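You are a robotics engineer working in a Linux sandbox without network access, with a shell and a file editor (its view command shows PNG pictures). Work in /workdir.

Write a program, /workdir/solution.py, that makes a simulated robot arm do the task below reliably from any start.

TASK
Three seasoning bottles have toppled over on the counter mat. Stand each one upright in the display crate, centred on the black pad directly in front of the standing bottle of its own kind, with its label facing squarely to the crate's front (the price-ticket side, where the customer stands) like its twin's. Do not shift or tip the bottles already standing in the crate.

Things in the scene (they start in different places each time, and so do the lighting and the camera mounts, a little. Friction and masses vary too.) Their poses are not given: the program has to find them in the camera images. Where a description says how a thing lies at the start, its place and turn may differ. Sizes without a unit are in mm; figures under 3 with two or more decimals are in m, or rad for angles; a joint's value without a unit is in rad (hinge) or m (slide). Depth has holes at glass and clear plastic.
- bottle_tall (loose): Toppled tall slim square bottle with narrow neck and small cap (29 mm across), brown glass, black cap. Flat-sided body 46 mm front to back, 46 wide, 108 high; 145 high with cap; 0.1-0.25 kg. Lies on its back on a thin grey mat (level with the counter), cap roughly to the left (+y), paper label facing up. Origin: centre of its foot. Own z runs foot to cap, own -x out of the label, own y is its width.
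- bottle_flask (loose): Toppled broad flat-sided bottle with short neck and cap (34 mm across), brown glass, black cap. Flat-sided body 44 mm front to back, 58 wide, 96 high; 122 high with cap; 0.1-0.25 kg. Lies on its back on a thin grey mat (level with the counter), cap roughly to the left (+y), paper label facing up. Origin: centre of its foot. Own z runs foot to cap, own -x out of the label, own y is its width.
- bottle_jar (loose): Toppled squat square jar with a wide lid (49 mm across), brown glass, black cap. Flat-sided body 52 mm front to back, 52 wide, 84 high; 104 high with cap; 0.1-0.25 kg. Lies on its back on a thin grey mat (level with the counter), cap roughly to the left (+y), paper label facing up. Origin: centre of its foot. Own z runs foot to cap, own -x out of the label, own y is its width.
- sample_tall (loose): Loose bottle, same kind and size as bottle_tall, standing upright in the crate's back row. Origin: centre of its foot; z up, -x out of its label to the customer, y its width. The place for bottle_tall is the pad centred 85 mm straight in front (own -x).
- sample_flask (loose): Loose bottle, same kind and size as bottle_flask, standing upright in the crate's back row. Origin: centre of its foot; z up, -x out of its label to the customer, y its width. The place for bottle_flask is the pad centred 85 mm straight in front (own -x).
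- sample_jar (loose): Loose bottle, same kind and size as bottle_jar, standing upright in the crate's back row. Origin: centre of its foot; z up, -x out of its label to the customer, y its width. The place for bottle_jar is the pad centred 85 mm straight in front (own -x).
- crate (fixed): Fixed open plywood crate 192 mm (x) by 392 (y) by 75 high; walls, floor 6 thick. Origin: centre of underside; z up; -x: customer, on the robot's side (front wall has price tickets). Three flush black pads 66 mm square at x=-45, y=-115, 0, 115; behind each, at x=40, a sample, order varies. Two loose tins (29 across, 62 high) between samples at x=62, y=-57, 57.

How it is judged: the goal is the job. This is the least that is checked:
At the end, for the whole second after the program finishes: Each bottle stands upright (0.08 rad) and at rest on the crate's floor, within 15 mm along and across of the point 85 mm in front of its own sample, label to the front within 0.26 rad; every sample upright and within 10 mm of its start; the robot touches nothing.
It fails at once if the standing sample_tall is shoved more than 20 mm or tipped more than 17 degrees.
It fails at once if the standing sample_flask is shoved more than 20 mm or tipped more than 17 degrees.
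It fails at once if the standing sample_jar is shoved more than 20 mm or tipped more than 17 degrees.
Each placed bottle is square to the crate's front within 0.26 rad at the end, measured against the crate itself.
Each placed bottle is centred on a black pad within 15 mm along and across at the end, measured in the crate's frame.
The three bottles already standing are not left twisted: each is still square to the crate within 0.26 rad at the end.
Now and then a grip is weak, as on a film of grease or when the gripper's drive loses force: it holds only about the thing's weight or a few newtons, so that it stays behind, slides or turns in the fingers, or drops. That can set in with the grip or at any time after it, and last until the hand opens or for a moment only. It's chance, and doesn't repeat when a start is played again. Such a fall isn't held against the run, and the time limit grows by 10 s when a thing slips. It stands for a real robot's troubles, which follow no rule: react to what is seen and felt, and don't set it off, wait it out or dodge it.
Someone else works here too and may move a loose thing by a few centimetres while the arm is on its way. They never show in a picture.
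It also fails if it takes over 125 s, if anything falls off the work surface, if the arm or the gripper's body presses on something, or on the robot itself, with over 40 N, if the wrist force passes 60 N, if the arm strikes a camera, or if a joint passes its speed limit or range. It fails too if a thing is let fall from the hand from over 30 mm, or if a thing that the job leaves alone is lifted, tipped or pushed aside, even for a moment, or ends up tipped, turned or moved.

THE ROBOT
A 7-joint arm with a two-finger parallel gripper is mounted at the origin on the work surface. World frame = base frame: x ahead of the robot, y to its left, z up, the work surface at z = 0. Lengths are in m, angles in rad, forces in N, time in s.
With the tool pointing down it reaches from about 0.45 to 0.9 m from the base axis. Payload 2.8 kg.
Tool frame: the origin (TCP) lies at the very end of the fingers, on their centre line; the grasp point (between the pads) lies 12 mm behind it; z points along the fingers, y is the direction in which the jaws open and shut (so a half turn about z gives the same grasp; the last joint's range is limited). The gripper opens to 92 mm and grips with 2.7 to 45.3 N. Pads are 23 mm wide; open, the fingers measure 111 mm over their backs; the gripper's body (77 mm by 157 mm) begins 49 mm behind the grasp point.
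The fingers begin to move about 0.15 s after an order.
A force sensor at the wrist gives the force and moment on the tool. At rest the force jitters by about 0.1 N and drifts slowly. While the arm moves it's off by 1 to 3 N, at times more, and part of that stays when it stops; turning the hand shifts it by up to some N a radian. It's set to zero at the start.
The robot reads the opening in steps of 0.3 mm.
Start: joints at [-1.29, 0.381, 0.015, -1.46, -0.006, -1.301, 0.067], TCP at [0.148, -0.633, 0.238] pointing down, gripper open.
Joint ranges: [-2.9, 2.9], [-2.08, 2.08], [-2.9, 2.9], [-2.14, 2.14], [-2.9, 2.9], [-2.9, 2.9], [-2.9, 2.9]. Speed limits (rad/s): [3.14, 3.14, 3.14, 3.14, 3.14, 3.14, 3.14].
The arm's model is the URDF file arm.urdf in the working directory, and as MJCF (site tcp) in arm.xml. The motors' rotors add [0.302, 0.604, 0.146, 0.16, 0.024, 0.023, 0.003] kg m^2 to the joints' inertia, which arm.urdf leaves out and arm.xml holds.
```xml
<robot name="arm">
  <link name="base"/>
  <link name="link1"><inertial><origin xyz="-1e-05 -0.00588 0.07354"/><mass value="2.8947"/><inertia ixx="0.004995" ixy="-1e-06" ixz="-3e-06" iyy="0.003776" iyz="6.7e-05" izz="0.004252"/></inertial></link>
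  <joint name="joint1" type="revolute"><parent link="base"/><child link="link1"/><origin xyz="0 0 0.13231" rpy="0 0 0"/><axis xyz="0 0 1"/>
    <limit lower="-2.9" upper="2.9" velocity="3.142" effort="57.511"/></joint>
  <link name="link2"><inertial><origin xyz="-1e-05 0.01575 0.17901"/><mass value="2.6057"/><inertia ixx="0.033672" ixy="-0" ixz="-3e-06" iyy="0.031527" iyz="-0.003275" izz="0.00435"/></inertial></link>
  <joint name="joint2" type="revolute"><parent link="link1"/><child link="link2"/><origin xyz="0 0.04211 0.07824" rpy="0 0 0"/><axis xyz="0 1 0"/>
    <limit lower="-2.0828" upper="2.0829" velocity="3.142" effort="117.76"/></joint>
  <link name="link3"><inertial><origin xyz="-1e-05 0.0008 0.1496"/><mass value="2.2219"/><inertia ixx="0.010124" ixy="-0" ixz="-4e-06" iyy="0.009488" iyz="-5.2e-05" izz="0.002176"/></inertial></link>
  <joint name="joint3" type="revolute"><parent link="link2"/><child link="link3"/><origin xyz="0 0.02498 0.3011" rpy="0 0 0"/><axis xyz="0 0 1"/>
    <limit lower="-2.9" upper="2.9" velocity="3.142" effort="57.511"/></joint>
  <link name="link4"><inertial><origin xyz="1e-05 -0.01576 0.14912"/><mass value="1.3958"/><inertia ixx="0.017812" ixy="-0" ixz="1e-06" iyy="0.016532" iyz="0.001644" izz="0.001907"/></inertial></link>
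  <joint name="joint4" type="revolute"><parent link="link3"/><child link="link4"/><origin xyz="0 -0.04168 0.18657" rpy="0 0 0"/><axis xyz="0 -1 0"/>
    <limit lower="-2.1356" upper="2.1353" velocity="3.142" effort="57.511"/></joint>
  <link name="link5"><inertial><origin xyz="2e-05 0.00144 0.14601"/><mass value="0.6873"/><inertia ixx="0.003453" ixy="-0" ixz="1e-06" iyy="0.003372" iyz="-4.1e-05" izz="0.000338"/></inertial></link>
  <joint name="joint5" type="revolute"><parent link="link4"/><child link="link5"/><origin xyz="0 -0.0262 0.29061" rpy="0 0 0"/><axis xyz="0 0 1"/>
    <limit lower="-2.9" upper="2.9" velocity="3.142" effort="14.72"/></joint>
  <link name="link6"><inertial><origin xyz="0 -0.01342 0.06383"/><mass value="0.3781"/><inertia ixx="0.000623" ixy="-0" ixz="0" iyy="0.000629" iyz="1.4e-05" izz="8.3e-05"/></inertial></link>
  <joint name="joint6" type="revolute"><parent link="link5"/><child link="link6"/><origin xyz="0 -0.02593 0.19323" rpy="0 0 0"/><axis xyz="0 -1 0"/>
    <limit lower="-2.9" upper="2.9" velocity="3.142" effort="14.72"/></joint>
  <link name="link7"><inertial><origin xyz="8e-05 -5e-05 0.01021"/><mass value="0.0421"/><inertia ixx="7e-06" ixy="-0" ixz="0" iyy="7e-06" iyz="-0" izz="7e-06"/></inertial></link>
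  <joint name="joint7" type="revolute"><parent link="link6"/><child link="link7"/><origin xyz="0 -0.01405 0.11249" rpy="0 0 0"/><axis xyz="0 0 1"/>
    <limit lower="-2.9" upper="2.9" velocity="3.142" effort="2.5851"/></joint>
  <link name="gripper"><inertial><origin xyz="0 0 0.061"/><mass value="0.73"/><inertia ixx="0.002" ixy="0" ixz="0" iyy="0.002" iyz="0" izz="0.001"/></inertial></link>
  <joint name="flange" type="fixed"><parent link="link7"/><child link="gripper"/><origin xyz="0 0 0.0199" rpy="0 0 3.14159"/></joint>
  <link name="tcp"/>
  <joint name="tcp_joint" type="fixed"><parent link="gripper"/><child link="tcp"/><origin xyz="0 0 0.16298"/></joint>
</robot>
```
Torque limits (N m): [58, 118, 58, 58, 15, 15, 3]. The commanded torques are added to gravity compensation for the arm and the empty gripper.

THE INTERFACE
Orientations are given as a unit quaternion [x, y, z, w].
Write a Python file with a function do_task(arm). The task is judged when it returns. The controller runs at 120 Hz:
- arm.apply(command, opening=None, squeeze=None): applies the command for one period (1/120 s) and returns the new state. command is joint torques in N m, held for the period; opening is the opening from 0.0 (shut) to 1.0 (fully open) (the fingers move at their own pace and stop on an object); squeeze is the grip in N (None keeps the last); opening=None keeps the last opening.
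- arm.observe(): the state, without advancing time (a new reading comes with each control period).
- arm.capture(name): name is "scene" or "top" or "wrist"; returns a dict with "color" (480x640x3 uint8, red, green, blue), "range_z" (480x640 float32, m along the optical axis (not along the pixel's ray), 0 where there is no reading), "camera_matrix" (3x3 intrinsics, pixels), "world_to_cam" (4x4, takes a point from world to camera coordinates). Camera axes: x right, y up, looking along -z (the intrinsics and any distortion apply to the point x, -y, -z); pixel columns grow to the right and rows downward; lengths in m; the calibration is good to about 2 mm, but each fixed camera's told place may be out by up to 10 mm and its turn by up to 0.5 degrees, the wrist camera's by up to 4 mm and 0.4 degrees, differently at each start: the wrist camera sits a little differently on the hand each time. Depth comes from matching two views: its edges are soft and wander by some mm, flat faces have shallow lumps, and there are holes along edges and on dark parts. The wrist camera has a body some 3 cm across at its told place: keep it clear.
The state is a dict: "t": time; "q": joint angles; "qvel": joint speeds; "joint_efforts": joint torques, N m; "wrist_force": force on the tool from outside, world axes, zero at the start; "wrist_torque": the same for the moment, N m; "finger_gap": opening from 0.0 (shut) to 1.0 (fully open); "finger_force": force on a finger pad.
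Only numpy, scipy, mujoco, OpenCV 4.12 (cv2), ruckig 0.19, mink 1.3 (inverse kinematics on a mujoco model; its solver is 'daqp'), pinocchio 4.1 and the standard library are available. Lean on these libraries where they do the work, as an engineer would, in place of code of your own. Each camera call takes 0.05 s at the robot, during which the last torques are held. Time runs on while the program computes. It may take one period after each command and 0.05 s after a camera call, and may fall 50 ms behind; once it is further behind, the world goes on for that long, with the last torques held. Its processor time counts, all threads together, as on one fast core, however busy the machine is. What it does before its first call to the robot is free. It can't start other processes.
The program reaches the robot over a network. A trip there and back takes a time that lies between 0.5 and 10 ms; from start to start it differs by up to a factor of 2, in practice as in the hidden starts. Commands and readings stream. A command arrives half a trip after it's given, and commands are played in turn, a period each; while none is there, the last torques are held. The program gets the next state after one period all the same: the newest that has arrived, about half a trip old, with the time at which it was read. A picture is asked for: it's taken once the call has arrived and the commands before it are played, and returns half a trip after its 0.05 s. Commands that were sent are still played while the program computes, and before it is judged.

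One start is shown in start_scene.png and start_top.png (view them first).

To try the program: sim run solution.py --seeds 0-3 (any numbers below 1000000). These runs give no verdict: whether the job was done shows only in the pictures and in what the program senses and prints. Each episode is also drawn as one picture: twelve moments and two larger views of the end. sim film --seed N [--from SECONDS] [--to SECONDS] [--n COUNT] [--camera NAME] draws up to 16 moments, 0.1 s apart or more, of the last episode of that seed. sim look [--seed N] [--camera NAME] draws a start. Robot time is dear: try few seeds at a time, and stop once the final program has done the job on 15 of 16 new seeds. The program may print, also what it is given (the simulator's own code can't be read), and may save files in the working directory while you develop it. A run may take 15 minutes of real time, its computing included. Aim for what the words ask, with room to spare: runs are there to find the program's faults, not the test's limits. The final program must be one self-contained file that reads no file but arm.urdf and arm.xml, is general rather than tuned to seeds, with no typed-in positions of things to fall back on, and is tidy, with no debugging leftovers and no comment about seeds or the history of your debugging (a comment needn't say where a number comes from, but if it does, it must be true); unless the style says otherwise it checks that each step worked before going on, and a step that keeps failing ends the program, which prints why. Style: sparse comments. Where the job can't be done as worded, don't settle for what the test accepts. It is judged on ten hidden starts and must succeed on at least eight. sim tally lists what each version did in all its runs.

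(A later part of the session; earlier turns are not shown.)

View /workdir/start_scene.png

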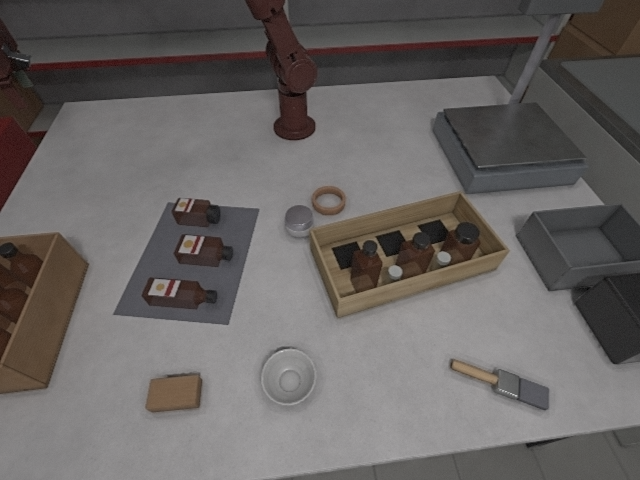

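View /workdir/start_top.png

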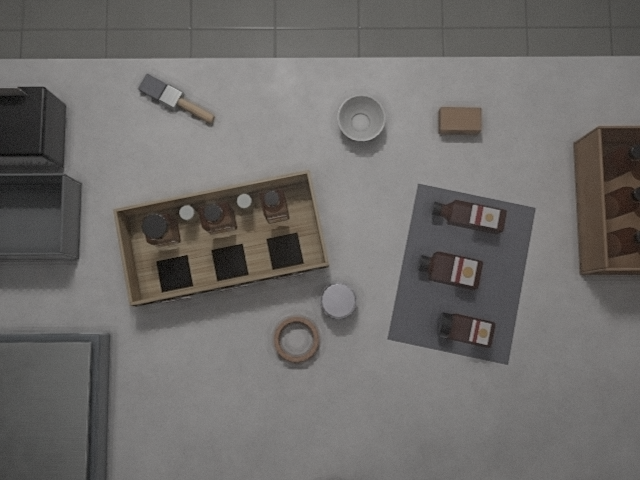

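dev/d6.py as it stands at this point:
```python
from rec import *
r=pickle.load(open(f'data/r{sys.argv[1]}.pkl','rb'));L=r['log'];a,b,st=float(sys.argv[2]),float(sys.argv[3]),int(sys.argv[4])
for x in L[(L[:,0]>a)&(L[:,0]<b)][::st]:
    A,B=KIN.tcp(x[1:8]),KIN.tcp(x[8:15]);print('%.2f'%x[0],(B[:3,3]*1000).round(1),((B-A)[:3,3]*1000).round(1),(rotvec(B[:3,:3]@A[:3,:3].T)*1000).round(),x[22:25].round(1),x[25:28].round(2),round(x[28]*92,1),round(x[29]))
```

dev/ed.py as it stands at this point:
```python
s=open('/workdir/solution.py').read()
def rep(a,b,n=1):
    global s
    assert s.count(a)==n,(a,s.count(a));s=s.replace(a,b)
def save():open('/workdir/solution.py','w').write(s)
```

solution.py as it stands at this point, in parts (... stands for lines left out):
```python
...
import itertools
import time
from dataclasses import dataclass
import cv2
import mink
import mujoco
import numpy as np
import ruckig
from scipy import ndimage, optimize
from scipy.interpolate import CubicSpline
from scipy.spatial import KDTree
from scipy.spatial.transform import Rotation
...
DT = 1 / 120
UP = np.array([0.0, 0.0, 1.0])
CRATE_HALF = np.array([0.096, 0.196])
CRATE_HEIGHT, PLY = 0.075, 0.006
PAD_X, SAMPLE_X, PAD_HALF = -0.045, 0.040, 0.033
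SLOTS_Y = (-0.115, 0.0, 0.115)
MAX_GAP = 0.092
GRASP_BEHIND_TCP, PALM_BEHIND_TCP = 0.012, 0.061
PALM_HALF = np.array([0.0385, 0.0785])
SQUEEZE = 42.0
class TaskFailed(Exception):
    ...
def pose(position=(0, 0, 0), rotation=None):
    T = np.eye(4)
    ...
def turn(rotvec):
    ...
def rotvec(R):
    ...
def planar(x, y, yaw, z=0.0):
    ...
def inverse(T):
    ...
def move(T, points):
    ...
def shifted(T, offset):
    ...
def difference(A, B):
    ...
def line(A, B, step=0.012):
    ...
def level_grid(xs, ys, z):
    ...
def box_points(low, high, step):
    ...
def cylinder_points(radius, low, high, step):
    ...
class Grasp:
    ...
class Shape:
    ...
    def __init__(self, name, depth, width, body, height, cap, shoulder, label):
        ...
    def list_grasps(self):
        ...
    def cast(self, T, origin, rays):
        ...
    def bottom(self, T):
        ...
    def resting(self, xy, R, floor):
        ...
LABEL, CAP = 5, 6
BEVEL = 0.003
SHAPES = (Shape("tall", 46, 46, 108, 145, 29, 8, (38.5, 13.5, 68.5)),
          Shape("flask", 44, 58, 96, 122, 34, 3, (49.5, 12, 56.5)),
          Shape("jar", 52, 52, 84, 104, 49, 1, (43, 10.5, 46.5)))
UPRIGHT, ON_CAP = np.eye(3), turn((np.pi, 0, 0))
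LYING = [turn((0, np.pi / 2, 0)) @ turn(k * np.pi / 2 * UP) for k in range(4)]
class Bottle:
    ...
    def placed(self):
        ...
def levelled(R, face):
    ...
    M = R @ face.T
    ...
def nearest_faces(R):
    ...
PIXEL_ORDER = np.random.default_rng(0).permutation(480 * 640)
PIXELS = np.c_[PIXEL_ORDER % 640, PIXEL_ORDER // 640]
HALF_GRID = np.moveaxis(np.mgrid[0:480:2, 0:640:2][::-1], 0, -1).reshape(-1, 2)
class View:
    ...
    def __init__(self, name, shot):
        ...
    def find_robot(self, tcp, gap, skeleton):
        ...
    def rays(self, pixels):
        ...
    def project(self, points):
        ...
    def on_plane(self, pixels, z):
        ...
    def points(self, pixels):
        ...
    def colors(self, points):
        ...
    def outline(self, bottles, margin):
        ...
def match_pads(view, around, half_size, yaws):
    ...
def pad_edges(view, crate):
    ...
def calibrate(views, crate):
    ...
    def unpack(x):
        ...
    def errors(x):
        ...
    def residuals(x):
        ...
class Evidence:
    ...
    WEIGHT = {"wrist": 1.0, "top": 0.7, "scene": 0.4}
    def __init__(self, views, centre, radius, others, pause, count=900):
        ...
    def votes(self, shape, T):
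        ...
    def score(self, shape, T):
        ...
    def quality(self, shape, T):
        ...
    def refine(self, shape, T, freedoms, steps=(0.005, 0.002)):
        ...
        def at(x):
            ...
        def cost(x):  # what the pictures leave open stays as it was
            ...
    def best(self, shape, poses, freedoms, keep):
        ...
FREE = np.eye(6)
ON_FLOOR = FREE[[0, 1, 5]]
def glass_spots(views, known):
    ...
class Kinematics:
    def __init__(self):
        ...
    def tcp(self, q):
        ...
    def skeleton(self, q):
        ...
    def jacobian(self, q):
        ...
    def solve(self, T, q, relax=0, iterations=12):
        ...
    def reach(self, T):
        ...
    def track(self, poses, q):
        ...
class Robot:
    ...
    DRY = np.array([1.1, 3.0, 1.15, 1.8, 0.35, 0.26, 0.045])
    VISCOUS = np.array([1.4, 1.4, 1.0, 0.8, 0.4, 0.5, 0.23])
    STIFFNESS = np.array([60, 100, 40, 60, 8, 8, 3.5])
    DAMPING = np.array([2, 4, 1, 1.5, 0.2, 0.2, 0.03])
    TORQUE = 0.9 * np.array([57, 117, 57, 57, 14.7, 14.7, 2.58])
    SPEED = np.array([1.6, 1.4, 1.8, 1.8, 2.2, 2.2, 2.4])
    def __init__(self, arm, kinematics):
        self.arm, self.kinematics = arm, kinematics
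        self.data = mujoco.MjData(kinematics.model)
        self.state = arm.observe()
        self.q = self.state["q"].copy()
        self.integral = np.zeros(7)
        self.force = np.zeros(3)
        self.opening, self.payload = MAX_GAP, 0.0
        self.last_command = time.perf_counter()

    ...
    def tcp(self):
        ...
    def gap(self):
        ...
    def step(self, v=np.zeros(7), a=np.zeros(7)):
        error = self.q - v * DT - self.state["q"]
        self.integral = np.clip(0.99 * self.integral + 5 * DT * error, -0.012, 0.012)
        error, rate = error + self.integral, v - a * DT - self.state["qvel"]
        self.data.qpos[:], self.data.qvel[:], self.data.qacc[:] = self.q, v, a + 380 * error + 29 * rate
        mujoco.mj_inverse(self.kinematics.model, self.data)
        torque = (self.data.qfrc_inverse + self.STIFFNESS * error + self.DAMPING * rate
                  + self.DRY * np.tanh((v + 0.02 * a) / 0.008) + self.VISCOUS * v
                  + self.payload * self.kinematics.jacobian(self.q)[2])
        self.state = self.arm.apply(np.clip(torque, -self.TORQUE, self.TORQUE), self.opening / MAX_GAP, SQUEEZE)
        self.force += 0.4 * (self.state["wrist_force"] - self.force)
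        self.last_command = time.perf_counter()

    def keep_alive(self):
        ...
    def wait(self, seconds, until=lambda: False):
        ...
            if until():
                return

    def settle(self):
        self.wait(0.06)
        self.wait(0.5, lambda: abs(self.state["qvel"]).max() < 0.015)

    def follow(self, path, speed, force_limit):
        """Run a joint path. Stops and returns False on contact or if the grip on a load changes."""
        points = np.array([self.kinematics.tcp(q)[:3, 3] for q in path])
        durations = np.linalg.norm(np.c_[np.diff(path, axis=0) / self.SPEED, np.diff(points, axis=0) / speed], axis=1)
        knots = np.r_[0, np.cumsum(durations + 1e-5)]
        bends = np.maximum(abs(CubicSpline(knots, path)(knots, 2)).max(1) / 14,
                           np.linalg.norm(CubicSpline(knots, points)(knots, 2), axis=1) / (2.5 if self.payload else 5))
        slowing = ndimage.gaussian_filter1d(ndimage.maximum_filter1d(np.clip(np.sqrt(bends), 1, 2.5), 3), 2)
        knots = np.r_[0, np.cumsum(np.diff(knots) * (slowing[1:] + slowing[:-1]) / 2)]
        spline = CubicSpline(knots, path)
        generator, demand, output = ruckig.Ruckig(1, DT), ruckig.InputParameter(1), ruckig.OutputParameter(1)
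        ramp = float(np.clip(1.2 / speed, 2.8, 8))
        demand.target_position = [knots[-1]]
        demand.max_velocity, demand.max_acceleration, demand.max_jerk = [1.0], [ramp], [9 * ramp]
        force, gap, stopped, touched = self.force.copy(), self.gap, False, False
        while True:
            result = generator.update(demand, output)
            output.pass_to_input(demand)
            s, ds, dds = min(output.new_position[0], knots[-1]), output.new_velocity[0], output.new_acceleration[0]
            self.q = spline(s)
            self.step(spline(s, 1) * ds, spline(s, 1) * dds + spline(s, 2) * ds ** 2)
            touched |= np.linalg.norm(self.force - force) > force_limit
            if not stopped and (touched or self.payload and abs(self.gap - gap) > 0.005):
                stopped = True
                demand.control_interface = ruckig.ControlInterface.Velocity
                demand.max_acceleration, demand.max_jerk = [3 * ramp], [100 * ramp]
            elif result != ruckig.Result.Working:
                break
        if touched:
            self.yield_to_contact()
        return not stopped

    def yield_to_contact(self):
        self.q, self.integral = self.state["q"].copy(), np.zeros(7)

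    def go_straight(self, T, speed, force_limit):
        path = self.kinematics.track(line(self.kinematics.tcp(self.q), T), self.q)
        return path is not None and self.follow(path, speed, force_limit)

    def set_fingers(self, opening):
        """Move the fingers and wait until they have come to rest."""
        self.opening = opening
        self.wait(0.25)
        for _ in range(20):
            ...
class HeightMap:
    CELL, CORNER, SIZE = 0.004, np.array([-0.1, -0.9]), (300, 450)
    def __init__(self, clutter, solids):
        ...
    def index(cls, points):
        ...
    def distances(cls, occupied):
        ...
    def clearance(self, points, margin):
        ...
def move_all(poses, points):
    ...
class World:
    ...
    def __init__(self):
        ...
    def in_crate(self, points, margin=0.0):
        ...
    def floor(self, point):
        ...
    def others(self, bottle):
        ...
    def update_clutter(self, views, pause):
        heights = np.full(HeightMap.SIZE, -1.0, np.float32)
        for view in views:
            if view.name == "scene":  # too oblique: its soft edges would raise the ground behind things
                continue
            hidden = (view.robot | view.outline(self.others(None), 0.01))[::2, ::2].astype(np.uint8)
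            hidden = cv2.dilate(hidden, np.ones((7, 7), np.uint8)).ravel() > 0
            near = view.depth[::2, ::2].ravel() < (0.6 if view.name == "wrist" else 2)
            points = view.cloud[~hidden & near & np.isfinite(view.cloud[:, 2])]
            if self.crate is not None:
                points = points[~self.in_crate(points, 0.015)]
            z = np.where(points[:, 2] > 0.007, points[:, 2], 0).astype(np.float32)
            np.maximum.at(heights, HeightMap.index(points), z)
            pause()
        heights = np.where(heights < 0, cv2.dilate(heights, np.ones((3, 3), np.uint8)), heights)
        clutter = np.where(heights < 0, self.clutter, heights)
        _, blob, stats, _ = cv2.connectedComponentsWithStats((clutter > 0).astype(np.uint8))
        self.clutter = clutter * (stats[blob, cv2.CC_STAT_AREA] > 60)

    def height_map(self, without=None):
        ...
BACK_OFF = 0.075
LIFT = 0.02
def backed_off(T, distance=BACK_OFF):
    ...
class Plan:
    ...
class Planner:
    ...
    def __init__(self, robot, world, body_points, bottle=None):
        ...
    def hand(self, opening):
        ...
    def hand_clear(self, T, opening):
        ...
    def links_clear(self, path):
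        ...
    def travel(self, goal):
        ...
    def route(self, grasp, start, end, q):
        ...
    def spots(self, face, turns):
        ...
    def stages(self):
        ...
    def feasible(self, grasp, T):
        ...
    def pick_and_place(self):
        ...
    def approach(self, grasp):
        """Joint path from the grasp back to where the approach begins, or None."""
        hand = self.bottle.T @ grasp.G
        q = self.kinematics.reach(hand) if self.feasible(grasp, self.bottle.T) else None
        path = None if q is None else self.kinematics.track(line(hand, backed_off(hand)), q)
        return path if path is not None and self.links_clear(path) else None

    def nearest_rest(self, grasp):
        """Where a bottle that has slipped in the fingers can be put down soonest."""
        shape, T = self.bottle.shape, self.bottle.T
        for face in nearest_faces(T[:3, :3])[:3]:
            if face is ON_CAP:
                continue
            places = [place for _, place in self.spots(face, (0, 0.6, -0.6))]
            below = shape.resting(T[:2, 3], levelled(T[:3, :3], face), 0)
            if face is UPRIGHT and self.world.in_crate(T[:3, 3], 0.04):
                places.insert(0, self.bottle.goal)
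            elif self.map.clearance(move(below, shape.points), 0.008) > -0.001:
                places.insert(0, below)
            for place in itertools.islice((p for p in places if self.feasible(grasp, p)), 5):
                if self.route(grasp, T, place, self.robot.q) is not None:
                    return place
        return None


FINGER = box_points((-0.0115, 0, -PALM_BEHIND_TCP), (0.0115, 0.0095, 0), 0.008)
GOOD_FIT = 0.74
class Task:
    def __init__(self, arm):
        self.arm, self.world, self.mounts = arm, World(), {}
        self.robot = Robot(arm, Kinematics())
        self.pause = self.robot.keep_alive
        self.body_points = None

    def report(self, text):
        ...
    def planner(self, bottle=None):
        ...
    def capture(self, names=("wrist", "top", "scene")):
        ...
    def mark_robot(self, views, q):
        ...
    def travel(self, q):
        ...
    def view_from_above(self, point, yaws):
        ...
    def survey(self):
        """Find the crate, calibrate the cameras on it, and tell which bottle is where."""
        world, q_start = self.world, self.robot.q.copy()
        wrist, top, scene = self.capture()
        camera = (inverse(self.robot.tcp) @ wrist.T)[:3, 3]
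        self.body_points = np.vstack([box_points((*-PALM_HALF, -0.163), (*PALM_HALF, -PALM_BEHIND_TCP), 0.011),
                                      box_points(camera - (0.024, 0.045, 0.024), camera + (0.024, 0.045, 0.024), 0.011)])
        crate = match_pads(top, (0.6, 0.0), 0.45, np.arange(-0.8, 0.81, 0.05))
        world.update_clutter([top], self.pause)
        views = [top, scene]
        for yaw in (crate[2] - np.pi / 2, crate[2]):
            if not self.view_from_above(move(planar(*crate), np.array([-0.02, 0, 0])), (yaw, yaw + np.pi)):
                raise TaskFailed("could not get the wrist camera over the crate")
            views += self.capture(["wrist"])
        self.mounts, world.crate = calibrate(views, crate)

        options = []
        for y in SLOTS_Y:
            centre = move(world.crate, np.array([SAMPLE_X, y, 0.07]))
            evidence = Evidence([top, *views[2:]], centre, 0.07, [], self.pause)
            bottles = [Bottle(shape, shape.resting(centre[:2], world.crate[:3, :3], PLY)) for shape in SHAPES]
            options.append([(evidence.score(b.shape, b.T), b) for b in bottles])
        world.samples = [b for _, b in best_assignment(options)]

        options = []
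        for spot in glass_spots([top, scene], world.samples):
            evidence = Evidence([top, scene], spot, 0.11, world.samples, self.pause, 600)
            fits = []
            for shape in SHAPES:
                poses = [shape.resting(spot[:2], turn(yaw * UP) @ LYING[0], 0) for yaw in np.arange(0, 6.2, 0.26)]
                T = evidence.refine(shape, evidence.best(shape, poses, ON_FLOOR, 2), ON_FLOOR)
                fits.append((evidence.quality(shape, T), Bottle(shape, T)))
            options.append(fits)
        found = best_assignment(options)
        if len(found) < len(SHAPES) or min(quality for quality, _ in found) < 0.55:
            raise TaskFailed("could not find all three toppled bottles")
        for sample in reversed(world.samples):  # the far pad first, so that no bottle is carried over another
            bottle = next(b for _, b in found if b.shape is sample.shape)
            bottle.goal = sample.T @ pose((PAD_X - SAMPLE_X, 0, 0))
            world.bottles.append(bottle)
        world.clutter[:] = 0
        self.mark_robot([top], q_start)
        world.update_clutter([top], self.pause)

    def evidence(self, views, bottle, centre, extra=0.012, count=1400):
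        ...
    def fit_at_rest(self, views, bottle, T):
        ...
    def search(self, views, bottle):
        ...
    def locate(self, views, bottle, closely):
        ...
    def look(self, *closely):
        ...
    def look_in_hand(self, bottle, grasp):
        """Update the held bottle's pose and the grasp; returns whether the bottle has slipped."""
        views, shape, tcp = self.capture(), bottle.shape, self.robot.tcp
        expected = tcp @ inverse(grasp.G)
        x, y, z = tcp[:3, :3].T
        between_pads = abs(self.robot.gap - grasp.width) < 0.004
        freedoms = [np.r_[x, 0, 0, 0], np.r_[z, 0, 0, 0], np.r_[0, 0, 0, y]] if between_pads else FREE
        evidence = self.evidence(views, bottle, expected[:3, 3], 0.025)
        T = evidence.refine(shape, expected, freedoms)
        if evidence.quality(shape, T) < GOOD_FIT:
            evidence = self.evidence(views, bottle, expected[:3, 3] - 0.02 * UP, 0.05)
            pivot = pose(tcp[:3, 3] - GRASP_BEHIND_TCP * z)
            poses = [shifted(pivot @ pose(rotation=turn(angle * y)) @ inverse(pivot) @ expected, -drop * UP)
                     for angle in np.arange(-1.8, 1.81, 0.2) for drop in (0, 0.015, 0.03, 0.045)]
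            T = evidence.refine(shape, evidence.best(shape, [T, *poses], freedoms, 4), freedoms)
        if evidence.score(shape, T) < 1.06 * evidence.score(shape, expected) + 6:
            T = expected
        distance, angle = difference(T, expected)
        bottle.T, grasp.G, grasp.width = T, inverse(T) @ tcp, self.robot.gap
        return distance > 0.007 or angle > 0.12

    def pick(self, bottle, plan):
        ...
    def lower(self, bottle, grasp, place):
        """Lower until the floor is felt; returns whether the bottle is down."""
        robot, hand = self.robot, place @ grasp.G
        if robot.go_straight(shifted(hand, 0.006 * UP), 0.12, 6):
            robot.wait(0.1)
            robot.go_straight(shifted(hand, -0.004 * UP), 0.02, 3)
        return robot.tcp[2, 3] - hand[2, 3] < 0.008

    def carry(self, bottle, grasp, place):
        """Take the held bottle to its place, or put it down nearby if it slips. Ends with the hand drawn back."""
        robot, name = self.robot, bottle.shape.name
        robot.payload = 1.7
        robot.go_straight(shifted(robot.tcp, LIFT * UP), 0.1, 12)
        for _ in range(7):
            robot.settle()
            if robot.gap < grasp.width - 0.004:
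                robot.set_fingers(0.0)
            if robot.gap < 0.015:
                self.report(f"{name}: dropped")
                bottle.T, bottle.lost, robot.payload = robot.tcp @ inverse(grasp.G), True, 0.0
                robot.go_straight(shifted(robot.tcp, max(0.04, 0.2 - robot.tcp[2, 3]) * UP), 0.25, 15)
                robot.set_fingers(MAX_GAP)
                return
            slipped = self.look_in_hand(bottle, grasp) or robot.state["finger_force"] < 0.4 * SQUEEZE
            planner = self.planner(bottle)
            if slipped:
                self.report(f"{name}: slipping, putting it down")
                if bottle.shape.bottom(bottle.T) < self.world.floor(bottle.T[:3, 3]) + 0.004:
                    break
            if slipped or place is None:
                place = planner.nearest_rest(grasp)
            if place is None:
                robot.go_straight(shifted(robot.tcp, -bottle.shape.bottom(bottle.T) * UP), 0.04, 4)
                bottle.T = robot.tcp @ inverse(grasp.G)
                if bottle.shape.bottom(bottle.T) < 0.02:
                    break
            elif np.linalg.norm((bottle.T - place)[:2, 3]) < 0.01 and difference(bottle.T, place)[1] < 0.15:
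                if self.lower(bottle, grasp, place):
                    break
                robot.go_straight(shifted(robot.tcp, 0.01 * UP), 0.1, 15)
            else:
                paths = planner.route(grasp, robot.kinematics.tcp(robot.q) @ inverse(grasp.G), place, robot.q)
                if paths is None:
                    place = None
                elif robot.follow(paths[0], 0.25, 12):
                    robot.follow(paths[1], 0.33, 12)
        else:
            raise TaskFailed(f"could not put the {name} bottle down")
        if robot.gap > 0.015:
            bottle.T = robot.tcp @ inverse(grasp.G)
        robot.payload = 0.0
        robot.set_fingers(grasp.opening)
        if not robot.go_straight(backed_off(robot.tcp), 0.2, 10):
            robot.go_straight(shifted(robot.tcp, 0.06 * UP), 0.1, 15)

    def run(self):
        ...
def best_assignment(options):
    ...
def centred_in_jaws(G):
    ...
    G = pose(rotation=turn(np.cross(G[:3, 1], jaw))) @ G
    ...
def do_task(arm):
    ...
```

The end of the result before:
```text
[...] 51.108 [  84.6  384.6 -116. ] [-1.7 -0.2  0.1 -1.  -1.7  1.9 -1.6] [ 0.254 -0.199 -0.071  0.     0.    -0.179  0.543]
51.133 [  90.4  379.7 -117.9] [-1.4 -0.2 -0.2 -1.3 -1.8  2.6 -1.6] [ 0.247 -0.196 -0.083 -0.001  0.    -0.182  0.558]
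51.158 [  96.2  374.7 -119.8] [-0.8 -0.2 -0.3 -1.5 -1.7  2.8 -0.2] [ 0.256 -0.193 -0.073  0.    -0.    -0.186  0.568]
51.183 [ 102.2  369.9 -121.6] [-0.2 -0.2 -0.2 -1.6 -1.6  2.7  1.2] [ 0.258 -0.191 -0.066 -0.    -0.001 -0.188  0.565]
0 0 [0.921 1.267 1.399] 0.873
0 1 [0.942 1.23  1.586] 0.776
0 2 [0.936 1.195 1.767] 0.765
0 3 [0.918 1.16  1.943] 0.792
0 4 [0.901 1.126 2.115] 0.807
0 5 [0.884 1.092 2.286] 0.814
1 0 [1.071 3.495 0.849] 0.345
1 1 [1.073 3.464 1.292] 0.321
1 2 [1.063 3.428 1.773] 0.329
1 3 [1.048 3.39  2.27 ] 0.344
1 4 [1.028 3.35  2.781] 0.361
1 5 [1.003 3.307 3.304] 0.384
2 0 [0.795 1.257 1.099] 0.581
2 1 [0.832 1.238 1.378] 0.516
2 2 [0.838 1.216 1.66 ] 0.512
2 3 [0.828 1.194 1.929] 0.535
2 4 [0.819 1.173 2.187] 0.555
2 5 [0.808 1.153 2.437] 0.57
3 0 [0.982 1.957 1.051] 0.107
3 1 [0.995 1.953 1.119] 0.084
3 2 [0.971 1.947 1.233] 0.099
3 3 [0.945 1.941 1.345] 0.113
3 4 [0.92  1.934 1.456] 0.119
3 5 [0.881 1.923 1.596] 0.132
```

```bash
cd /workdir; python3 dev/d6.py 428 70.25 71.4 5 | cut -c1-200;  python3 dev/d6.py 428 43.95 44.4 3
```

```text
70.26 [ 515.1 -262.4   49.7] [ 0.3 -0.1  0.7] [-0. -1. -1.] [ 0.4 -0.3 -0.4] [ 0.   -0.01  0.  ] 54.2 0
70.30 [ 515.1 -262.4   49.7] [ 0.3 -0.1  0.7] [-0. -1. -1.] [ 0.7 -0.5 -0.4] [-0.05 -0.04  0.01] 52.6 41
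70.34 [ 515.1 -262.4   49.7] [ 0.3 -0.1  0.7] [-0. -1. -1.] [ 0.8 -0.3 -0.6] [-0.03 -0.04  0.  ] 52.6 41
70.38 [ 515.1 -262.4   49.7] [ 0.3 -0.1  0.6] [-0. -1. -1.] [ 0.6 -0.4 -0.2] [-0.02 -0.02  0.01] 52.6 41
70.42 [ 515.2 -262.4   49.7] [ 0.3 -0.1  0.2] [-0. -1. -1.] [ 0.8 -0.3 -1.6] [-0.03 -0.04  0.  ] 52.6 41
70.47 [ 514.9 -262.3   50. ] [ 0.  -0.  -0.9] [-0.  0.  2.] [ 0.2 -0.5 -3.2] [-0.05  0.01  0.18] 52.2 31
70.51 [ 514.4 -262.2   51.8] [-0.5  0.1 -1.7] [ 1.  2. -2.] [ 0.1 -1.3 -2.4] [-0.03 -0.04  0.01] 52.2 8
70.55 [ 514.4 -262.4   55.5] [-0.5 -0.1 -1.5] [ 1.  2. -1.] [ 0.1 -0.4 -0.6] [ 0.   -0.   -0.01] 52.2 6
70.59 [ 514.4 -262.6   59.8] [-0.6 -0.2 -0.9] [ 1.  2. -0.] [ 0.5 -0.7 -1.6] [0.   0.   0.01] 52.2 5
70.63 [ 514.3 -262.7   64. ] [-0.7 -0.3 -0.4] [ 2.  2. -0.] [ 0.5  0.2 -0.7] [ 0.    0.01 -0.  ] 52.2 5
70.67 [ 514.4 -262.4   67.2] [-0.7 -0.   0. ] [2. 3. 0.] [ 0.2  0.2 -0.3] [ 0.   -0.01  0.  ] 52.2 5
70.72 [ 514.4 -262.1   69.1] [-0.7  0.3  0.2] [2. 3. 0.] [-0.3 -0.3 -0.2] [0.01 0.05 0.  ] 52.2 5
70.76 [ 514.5 -261.9   69.6] [-0.6  0.6  0. ] [2. 2. 0.] [-0.6 -0.4  0.4] [-0.03  0.15 -0.  ] 52.2 5
70.80 [ 514.5 -261.8   69.4] [-0.7  0.6 -0.2] [2. 3. 0.] [-0.4 -0.2 -0.6] [0.   0.05 0.01] 52.2 5
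70.84 [ 514.5 -261.9   69.5] [-0.6  0.5 -0.1] [2. 2. 0.] [-0.1 -0.1 -0.1] [ 0.05  0.05 -0.  ] 52.2 5
70.88 [ 514.5 -261.9   69.5] [-0.6  0.5 -0.2] [2. 2. 0.] [-0.1  0.2 -0.2] [0.06 0.11 0.01] 52.2 5
70.92 [ 514.5 -261.9   69.5] [-0.6  0.5 -0.2] [2. 2. 0.] [-0.3 -0.1 -0.2] [0.04 0.1  0.  ] 52.2 5
71.12 [ 514.5 -261.9   69.5] [-0.6  0.5 -0.2] [2. 2. 0.] [-0.3 -0.1 -0.2] [0.04 0.1  0.  ] 52.2 5
71.17 [ 514.5 -261.9   69.5] [-0.6  0.6 -0.2] [2. 2. 0.] [-0.3 -0.  -0.3] [ 0.05  0.09 -0.  ] 52.2 5
71.21 [ 514.5 -261.9   69.5] [-0.6  0.5 -0.2] [2. 2. 0.] [-0.2 -0.  -0.4] [0.04 0.1  0.01] 52.2 5
71.25 [ 514.5 -261.9   69.5] [-0.6  0.5 -0.2] [2. 2. 0.] [-0.2 -0.1 -0.4] [0.04 0.09 0.  ] 52.2 5
71.29 [ 514.5 -261.9   69.5] [-0.6  0.5 -0.1] [2. 2. 0.] [-0.2  0.1 -0.2] [0.04 0.09 0.  ] 52.2 5
71.33 [ 514.5 -261.9   69.5] [-0.6  0.5 -0.1] [2. 2. 0.] [-0.3 -0.3 -0.2] [0.   0.05 0.01] 53.2 0
71.38 [ 514.8 -262.    69.5] [-0.3  0.4 -0.1] [2. 1. 0.] [ 0.2 -0.6 -0.2] [ 0. -0. -0.] 59.3 0
43.96 [ 634.6 -258.8   67.7] [0.3 1.3 0.7] [2. 0. 2.] [ 0.1 -0.5 -0.5] [-0.01 -0.01  0.01] 58.0 42
43.98 [ 634.6 -258.8   67.6] [0.3 1.3 0.6] [2. 0. 2.] [ 0.  -0.2  0. ] [ 0.01 -0.01  0.01] 58.0 42
44.01 [ 634.6 -258.8   67.7] [0.3 1.3 0.7] [2. 0. 2.] [ 0.2 -0.3 -0.4] [ 0.01 -0.02  0.01] 58.0 42
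44.03 [ 634.6 -258.8   67.6] [0.3 1.3 0.5] [2. 0. 2.] [ 0.1 -0.3  0. ] [ 0.   -0.01  0.01] 58.0 42
44.06 [ 634.6 -258.7   67.7] [0.3 1.3 0.2] [2. 0. 2.] [ 0.2 -0.3 -1.2] [-0.02  0.01  0.01] 58.0 42
44.08 [ 634.6 -258.7   67.8] [ 0.2  1.3 -0.4] [2. 1. 2.] [ 0.2 -0.5 -2.2] [ 0.   -0.01  0.  ] 58.3 19
44.11 [ 634.5 -258.8   68.2] [ 0.2  1.2 -1.1] [2. 1. 2.] [ 0.4 -0.5 -2.5] [-0.  0.  0.] 58.3 13
44.13 [ 634.5 -258.8   69.2] [ 0.1  1.  -1.7] [2. 1. 2.] [ 0.3 -0.5 -2.4] [ 0.01 -0.02  0.01] 58.3 12
44.16 [ 634.5 -258.9   70.9] [ 0.1  0.8 -1.9] [2. 2. 1.] [ 0.4 -0.2 -1.8] [0.   0.   0.01] 58.3 11
44.18 [ 634.5 -259.    73.1] [ 0.1  0.6 -1.9] [1. 2. 1.] [ 0.  -0.5 -2.2] [-0.    0.    0.01] 58.3 11
44.21 [ 634.5 -259.    75.5] [ 0.   0.4 -1.7] [1. 2. 1.] [-0.3 -0.4 -2.1] [0.01 0.   0.  ] 58.3 11
44.23 [ 634.4 -259.1   78.1] [-0.   0.2 -1.4] [1. 1. 1.] [ 0.2 -0.8 -1.6] [0.   0.   0.01] 58.3 11
44.26 [ 634.4 -259.1   80.5] [-0.1 -0.  -1.1] [0. 1. 0.] [ 0.2 -0.6 -1. ] [-0.   -0.    0.01] 58.3 11
44.28 [ 634.4 -259.1   82.8] [-0.1 -0.1 -0.8] [0. 1. 0.] [ 0.3 -0.8 -1.3] [-0. -0.  0.] 58.3 11
44.31 [ 634.4 -259.2   84.7] [-0.2 -0.3 -0.5] [-0.  1. -0.] [ 0.1 -0.5 -1.1] [ 0.   -0.01  0.01] 58.3 11
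44.33 [ 634.3 -259.1   86.1] [-0.3 -0.3 -0.2] [-0.  1. -0.] [ 0.7 -0.3 -0.4] [ 0. -0.  0.] 58.3 11
44.36 [ 634.3 -259.1   87. ] [-0.3 -0.3 -0.1] [-0.  1. -0.] [ 0.8 -0.3 -0.6] [-0.   -0.01  0.01] 58.3 11
44.38 [ 634.2 -259.    87.3] [-0.3 -0.3 -0.2] [-0.  1. -0.] [ 0.4 -0.5 -0.8] [-0.02  0.    0.  ] 58.0 11
```

```bash
cd /workdir; cat > dev/e2.py <<'E'
from ed import *
rep('''        self.clutter = clutter * (stats[blob, cv2.CC_STAT_AREA] > 60)
''','''        real = (stats[:, cv2.CC_STAT_AREA] > 60) & (np.bincount(blob[clutter > 0.012], minlength=len(stats)) > 5)
        self.clutter = clutter * real[blob]
''')
rep("self.in_crate(points, 0.015)","self.in_crate(points, 0.025)")
rep('''        self.integral = np.zeros(7)
        self.force''','''        self.motors = self.q.copy()
        self.integral = np.zeros(7)
        self.force''')
rep("        self.opening, self.payload = MAX_GAP, 0.0\n","        self.opening, self.payload, self.weakened = MAX_GAP, 0.0, False\n")
rep('''error = self.q - v * DT - self.state["q"]''','''error = self.q - v * DT - self.motors''')
rep('''        self.state = self.arm.apply(np.clip(torque, -self.TORQUE, self.TORQUE), self.opening / MAX_GAP, SQUEEZE)
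        self.force += 0.4 * (self.state["wrist_force"] - self.force)
        self.last_command = time.perf_counter()
''','''        self.read(self.arm.apply(np.clip(torque, -self.TORQUE, self.TORQUE), self.opening / MAX_GAP, SQUEEZE))
        self.last_command = time.perf_counter()

    def read(self, state):
        # The joints have play. Feeding back the integrated speed keeps the loop from rattling within it.
        before, self.state = self.state, state
        dt = state["t"] - before["t"]
        motors = self.motors + (state["qvel"] + before["qvel"]) / 2 * (dt if dt < 3 * DT else 0)
        self.motors = state["q"] + np.clip((1 - 2 * DT) * (motors - state["q"]), -0.005, 0.005)
        self.force += 0.4 * (state["wrist_force"] - self.force)
        self.weakened = self.payload > 0 and (self.weakened or state["finger_force"] < 0.6 * SQUEEZE)
''')
rep('''    def follow(self, path, speed, force_limit):
        """Run a joint path. Stops and returns False on contact or if the grip on a load changes."""''',
'''    def follow(self, path, speed, force_limit, havens=None):
        """Run a joint path. Stops and returns False on contact or if the load leaves the fingers.

        If the grip weakens, it stops at the next waypoint that is marked in havens.
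        """''')
rep('''        force, gap, stopped, touched = self.force.copy(), self.gap, False, False
''','''        force, gap, stopped, touched = self.force.copy(), self.gap, False, False
        havens = np.zeros(len(path)) if havens is None or self.weakened else np.asarray(havens, float)
''')
rep('''            if not stopped and (touched or self.payload and abs(self.gap - gap) > 0.005):
''','''            slipping = self.weakened and np.interp(s + 0.09 * ds, knots, havens) > 0.99
            if not stopped and (touched or slipping or self.payload and abs(self.gap - gap) > 0.005):
''')
rep('''self.q, self.integral = self.state["q"].copy(), np.zeros(7)''','''self.q, self.integral = self.motors.copy(), np.zeros(7)''')
rep('''    def go_straight(self, T, speed, force_limit):
        path = self.kinematics.track(line(self.kinematics.tcp(self.q), T), self.q)
        return path is not None and self.follow(path, speed, force_limit)
''','''    def go_straight(self, T, speed, force_limit, haven=False):
        path = self.kinematics.track(line(self.kinematics.tcp(self.q), T), self.q)
        return path is not None and self.follow(path, speed, force_limit, [haven] * len(path))
''')
rep('''    def nearest_rest(self, grasp):''','''    def rest_below(self, grasp, T):
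        """The bottle's pose if it is let down from T as it is, or None if it or the open hand would hit something."""
        shape, floor = self.bottle.shape, self.world.floor(T[:3, 3])
        below = shape.resting(T[:2, 3], T[:3, :3], floor)
        clear = (self.map.clearance(move(below, shape.points), 0.008) > -0.001
                 and self.map.clearance(move(below @ grasp.G, self.hand(grasp.opening)), 0.008) > 0.003)
        return below if clear else None

    def havens(self, grasp, path):
        """Which waypoints of a carry lie over free floor, with none but such around them."""
        free = [self.rest_below(grasp, self.kinematics.tcp(q) @ inverse(grasp.G)) is not None for q in path]
        return ndimage.minimum_filter1d(np.array(free, int), 3)

    def nearest_rest(self, grasp):''')
rep('''        views, shape, tcp = self.capture(), bottle.shape, self.robot.tcp
''','''        views, shape = self.capture(), bottle.shape
        tcp = views[0].told @ inverse(self.camera)
''')
rep('''        camera = (inverse(self.robot.tcp) @ wrist.T)[:3, 3]
''','''        self.camera = inverse(self.robot.tcp) @ wrist.told
        camera = self.camera[:3, 3]
''')
rep("        self.body_points = None\n","        self.camera = self.body_points = None\n")
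rep('''        robot.go_straight(shifted(robot.tcp, LIFT * UP), 0.1, 12)
        for _ in range(7):
            robot.settle()
''','''        robot.go_straight(shifted(robot.tcp, LIFT * UP), 0.1, 12, haven=True)
        for _ in range(7):
            if robot.weakened and self.put_down_at_once(bottle, grasp):
                break
            robot.settle()
''')
rep('''or robot.state["finger_force"] < 0.4 * SQUEEZE
''','''or robot.weakened
''')
rep('''                elif robot.follow(paths[0], 0.25, 12):
                    robot.follow(paths[1], 0.33, 12)
''','''                else:
                    rise, across = paths
                    havens = planner.havens(grasp, across)
                    if robot.follow(rise, 0.25, 12, [havens[0]] * len(rise)):
                        robot.follow(across, 0.36, 12, havens)
''')
rep('''    def carry(self, bottle, grasp, place):''','''    def put_down_at_once(self, bottle, grasp):
        """Lower a failing grip straight down, if the bottle is level and over free floor."""
        T = self.robot.tcp @ inverse(grasp.G)
        if abs(self.robot.gap - grasp.width) > 0.004 or nearest_faces(T[:3, :3])[0][2] @ T[2, :3] < np.cos(0.15):
            return False
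        below = self.planner(bottle).rest_below(grasp, T)
        if below is None:
            return False
        self.report(f"{bottle.shape.name}: the grip has weakened, putting it down")
        self.robot.go_straight(below @ grasp.G, 0.2, 6)
        return self.robot.tcp[2, 3] - (below @ grasp.G)[2, 3] < 0.006

    def carry(self, bottle, grasp, place):''')
save()
E
cd dev; python3 e2.py; cd ..; time python3 dev/mock.py "range(100,132)" sm > dev/m.txt; grep == dev/m.txt
```

```text
== 100 OK t=67 mm=[0.1 0.2 2.4] rad=[0.   0.   0.02] v=2.39 F=14 {'touch armpalm/g_tall'}
== 101 OK t=69 mm=[0.1 0.1 2.7] rad=[0.   0.   0.01] v=2.40 F=40 set()
== 102 OK t=63 mm=[6.1 0.5 1.8] rad=[0.05 0.01 0.  ] v=2.40 F=35 set()
== 103 OK t=75 mm=[0.2 2.5 2.1] rad=[0.   0.05 0.  ] v=2.39 F=19 set()
== 104 OK t=70 mm=[0.1 0.3 2.6] rad=[0.02 0.01 0.03] v=2.39 F=12 set()
== 105 OK t=68 mm=[0.3 0.1 0.4] rad=[0.01 0.   0.  ] v=2.39 F=12 set()
== 106 OK t=64 mm=[0.6 0.4 2.1] rad=[0.01 0.01 0.01] v=2.39 F=14 {'touch armpalm/g_tall'}
== 107 OK t=69 mm=[1.7 0.3 1.6] rad=[0.   0.01 0.03] v=2.39 F=15 set()
== 108 OK t=70 mm=[0.1 0.8 1.7] rad=[0. 0. 0.] v=2.39 F=12 set()
== 109 OK t=61 mm=[0.9 4.  3. ] rad=[0.06 0.   0.05] v=2.39 F=15 set()
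== 110 OK t=64 mm=[0.5 0.1 1.1] rad=[0.02 0.   0.  ] v=2.39 F=16 {'touch /armpalm'}
== 111 OK t=72 mm=[0.3 0.4 0.6] rad=[0.   0.02 0.  ] v=2.39 F=14 set()
== 112 OK t=70 mm=[0.2 0.2 0.4] rad=[0.   0.   0.01] v=2.40 F=17 set()
== 113 FAIL t=58 mm=[372.2 477.1   0.7] rad=[2.08 2.12 0.  ] v=2.41 F=12 {'shoved tin'}
== 114 OK t=66 mm=[0.8 0.3 1.4] rad=[0.01 0.01 0.02] v=2.39 F=17 set()
== 115 OK t=69 mm=[2.4 1.  2.2] rad=[0.02 0.01 0.01] v=2.39 F=15 set()
== 116 OK t=69 mm=[1.9 2.  2.2] rad=[0.   0.01 0.01] v=2.40 F=17 set()
== 117 OK t=65 mm=[0.3 2.9 1.7] rad=[0.01 0.03 0.02] v=2.39 F=18 set()
== 118 OK t=70 mm=[0.8 1.4 1.9] rad=[0.   0.01 0.01] v=2.39 F=13 set()
== 119 OK t=70 mm=[0.4 0.6 0.8] rad=[0.01 0.02 0.02] v=2.40 F=18 {'touch armpalm/g_tall'}
== 120 OK t=61 mm=[0.4 0.9 0.9] rad=[0.01 0.02 0.05] v=2.39 F=13 set()
== 121 OK t=60 mm=[0.2 2.  0.6] rad=[0.02 0.   0.01] v=2.40 F=17 set()
== 122 OK t=64 mm=[1.  0.3 0.3] rad=[0.   0.01 0.  ] v=2.39 F=43 set()
== 123 FAIL t=48 mm=[404.3 451.1   0.5] rad=[2.23 1.85 0.  ] v=2.39 F=31 set()
== 124 OK t=63 mm=[0.1 0.2 1.4] rad=[0.01 0.02 0.  ] v=2.40 F=19 {'touch /armpalm', 'touch armpalm/g_tall'}
== 125 OK t=64 mm=[0.4 2.8 1.5] rad=[0.   0.   0.01] v=2.39 F=25 set()
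== 126 FAIL t=47 mm=[420.5 547.6 679.7] rad=[2.35 2.25 2.23] v=2.39 F=5 set()
== 127 FAIL t=61 mm=[2.4 2.1 0.7] rad=[0.05 0.   0.01] v=2.39 F=14 {'touch /armpalm', 'shoved tin'}
== 128 FAIL t=48 mm=[453.5 453.    2.8] rad=[2.15 1.64 0.  ] v=2.39 F=79 set()
== 129 OK t=70 mm=[0.1 0.3 0.1] rad=[0.01 0.   0.  ] v=2.40 F=16 set()
== 130 FAIL t=46 mm=[442.3  11.2   1.7] rad=[1.96 0.07 0.01] v=2.39 F=35 set()
== 131 OK t=70 mm=[0.5 0.2 0.2] rad=[0.02 0.01 0.02] v=2.39 F=15 set()

real	2m30.482s
user	9m19.225s
sys	0m0.517s
```

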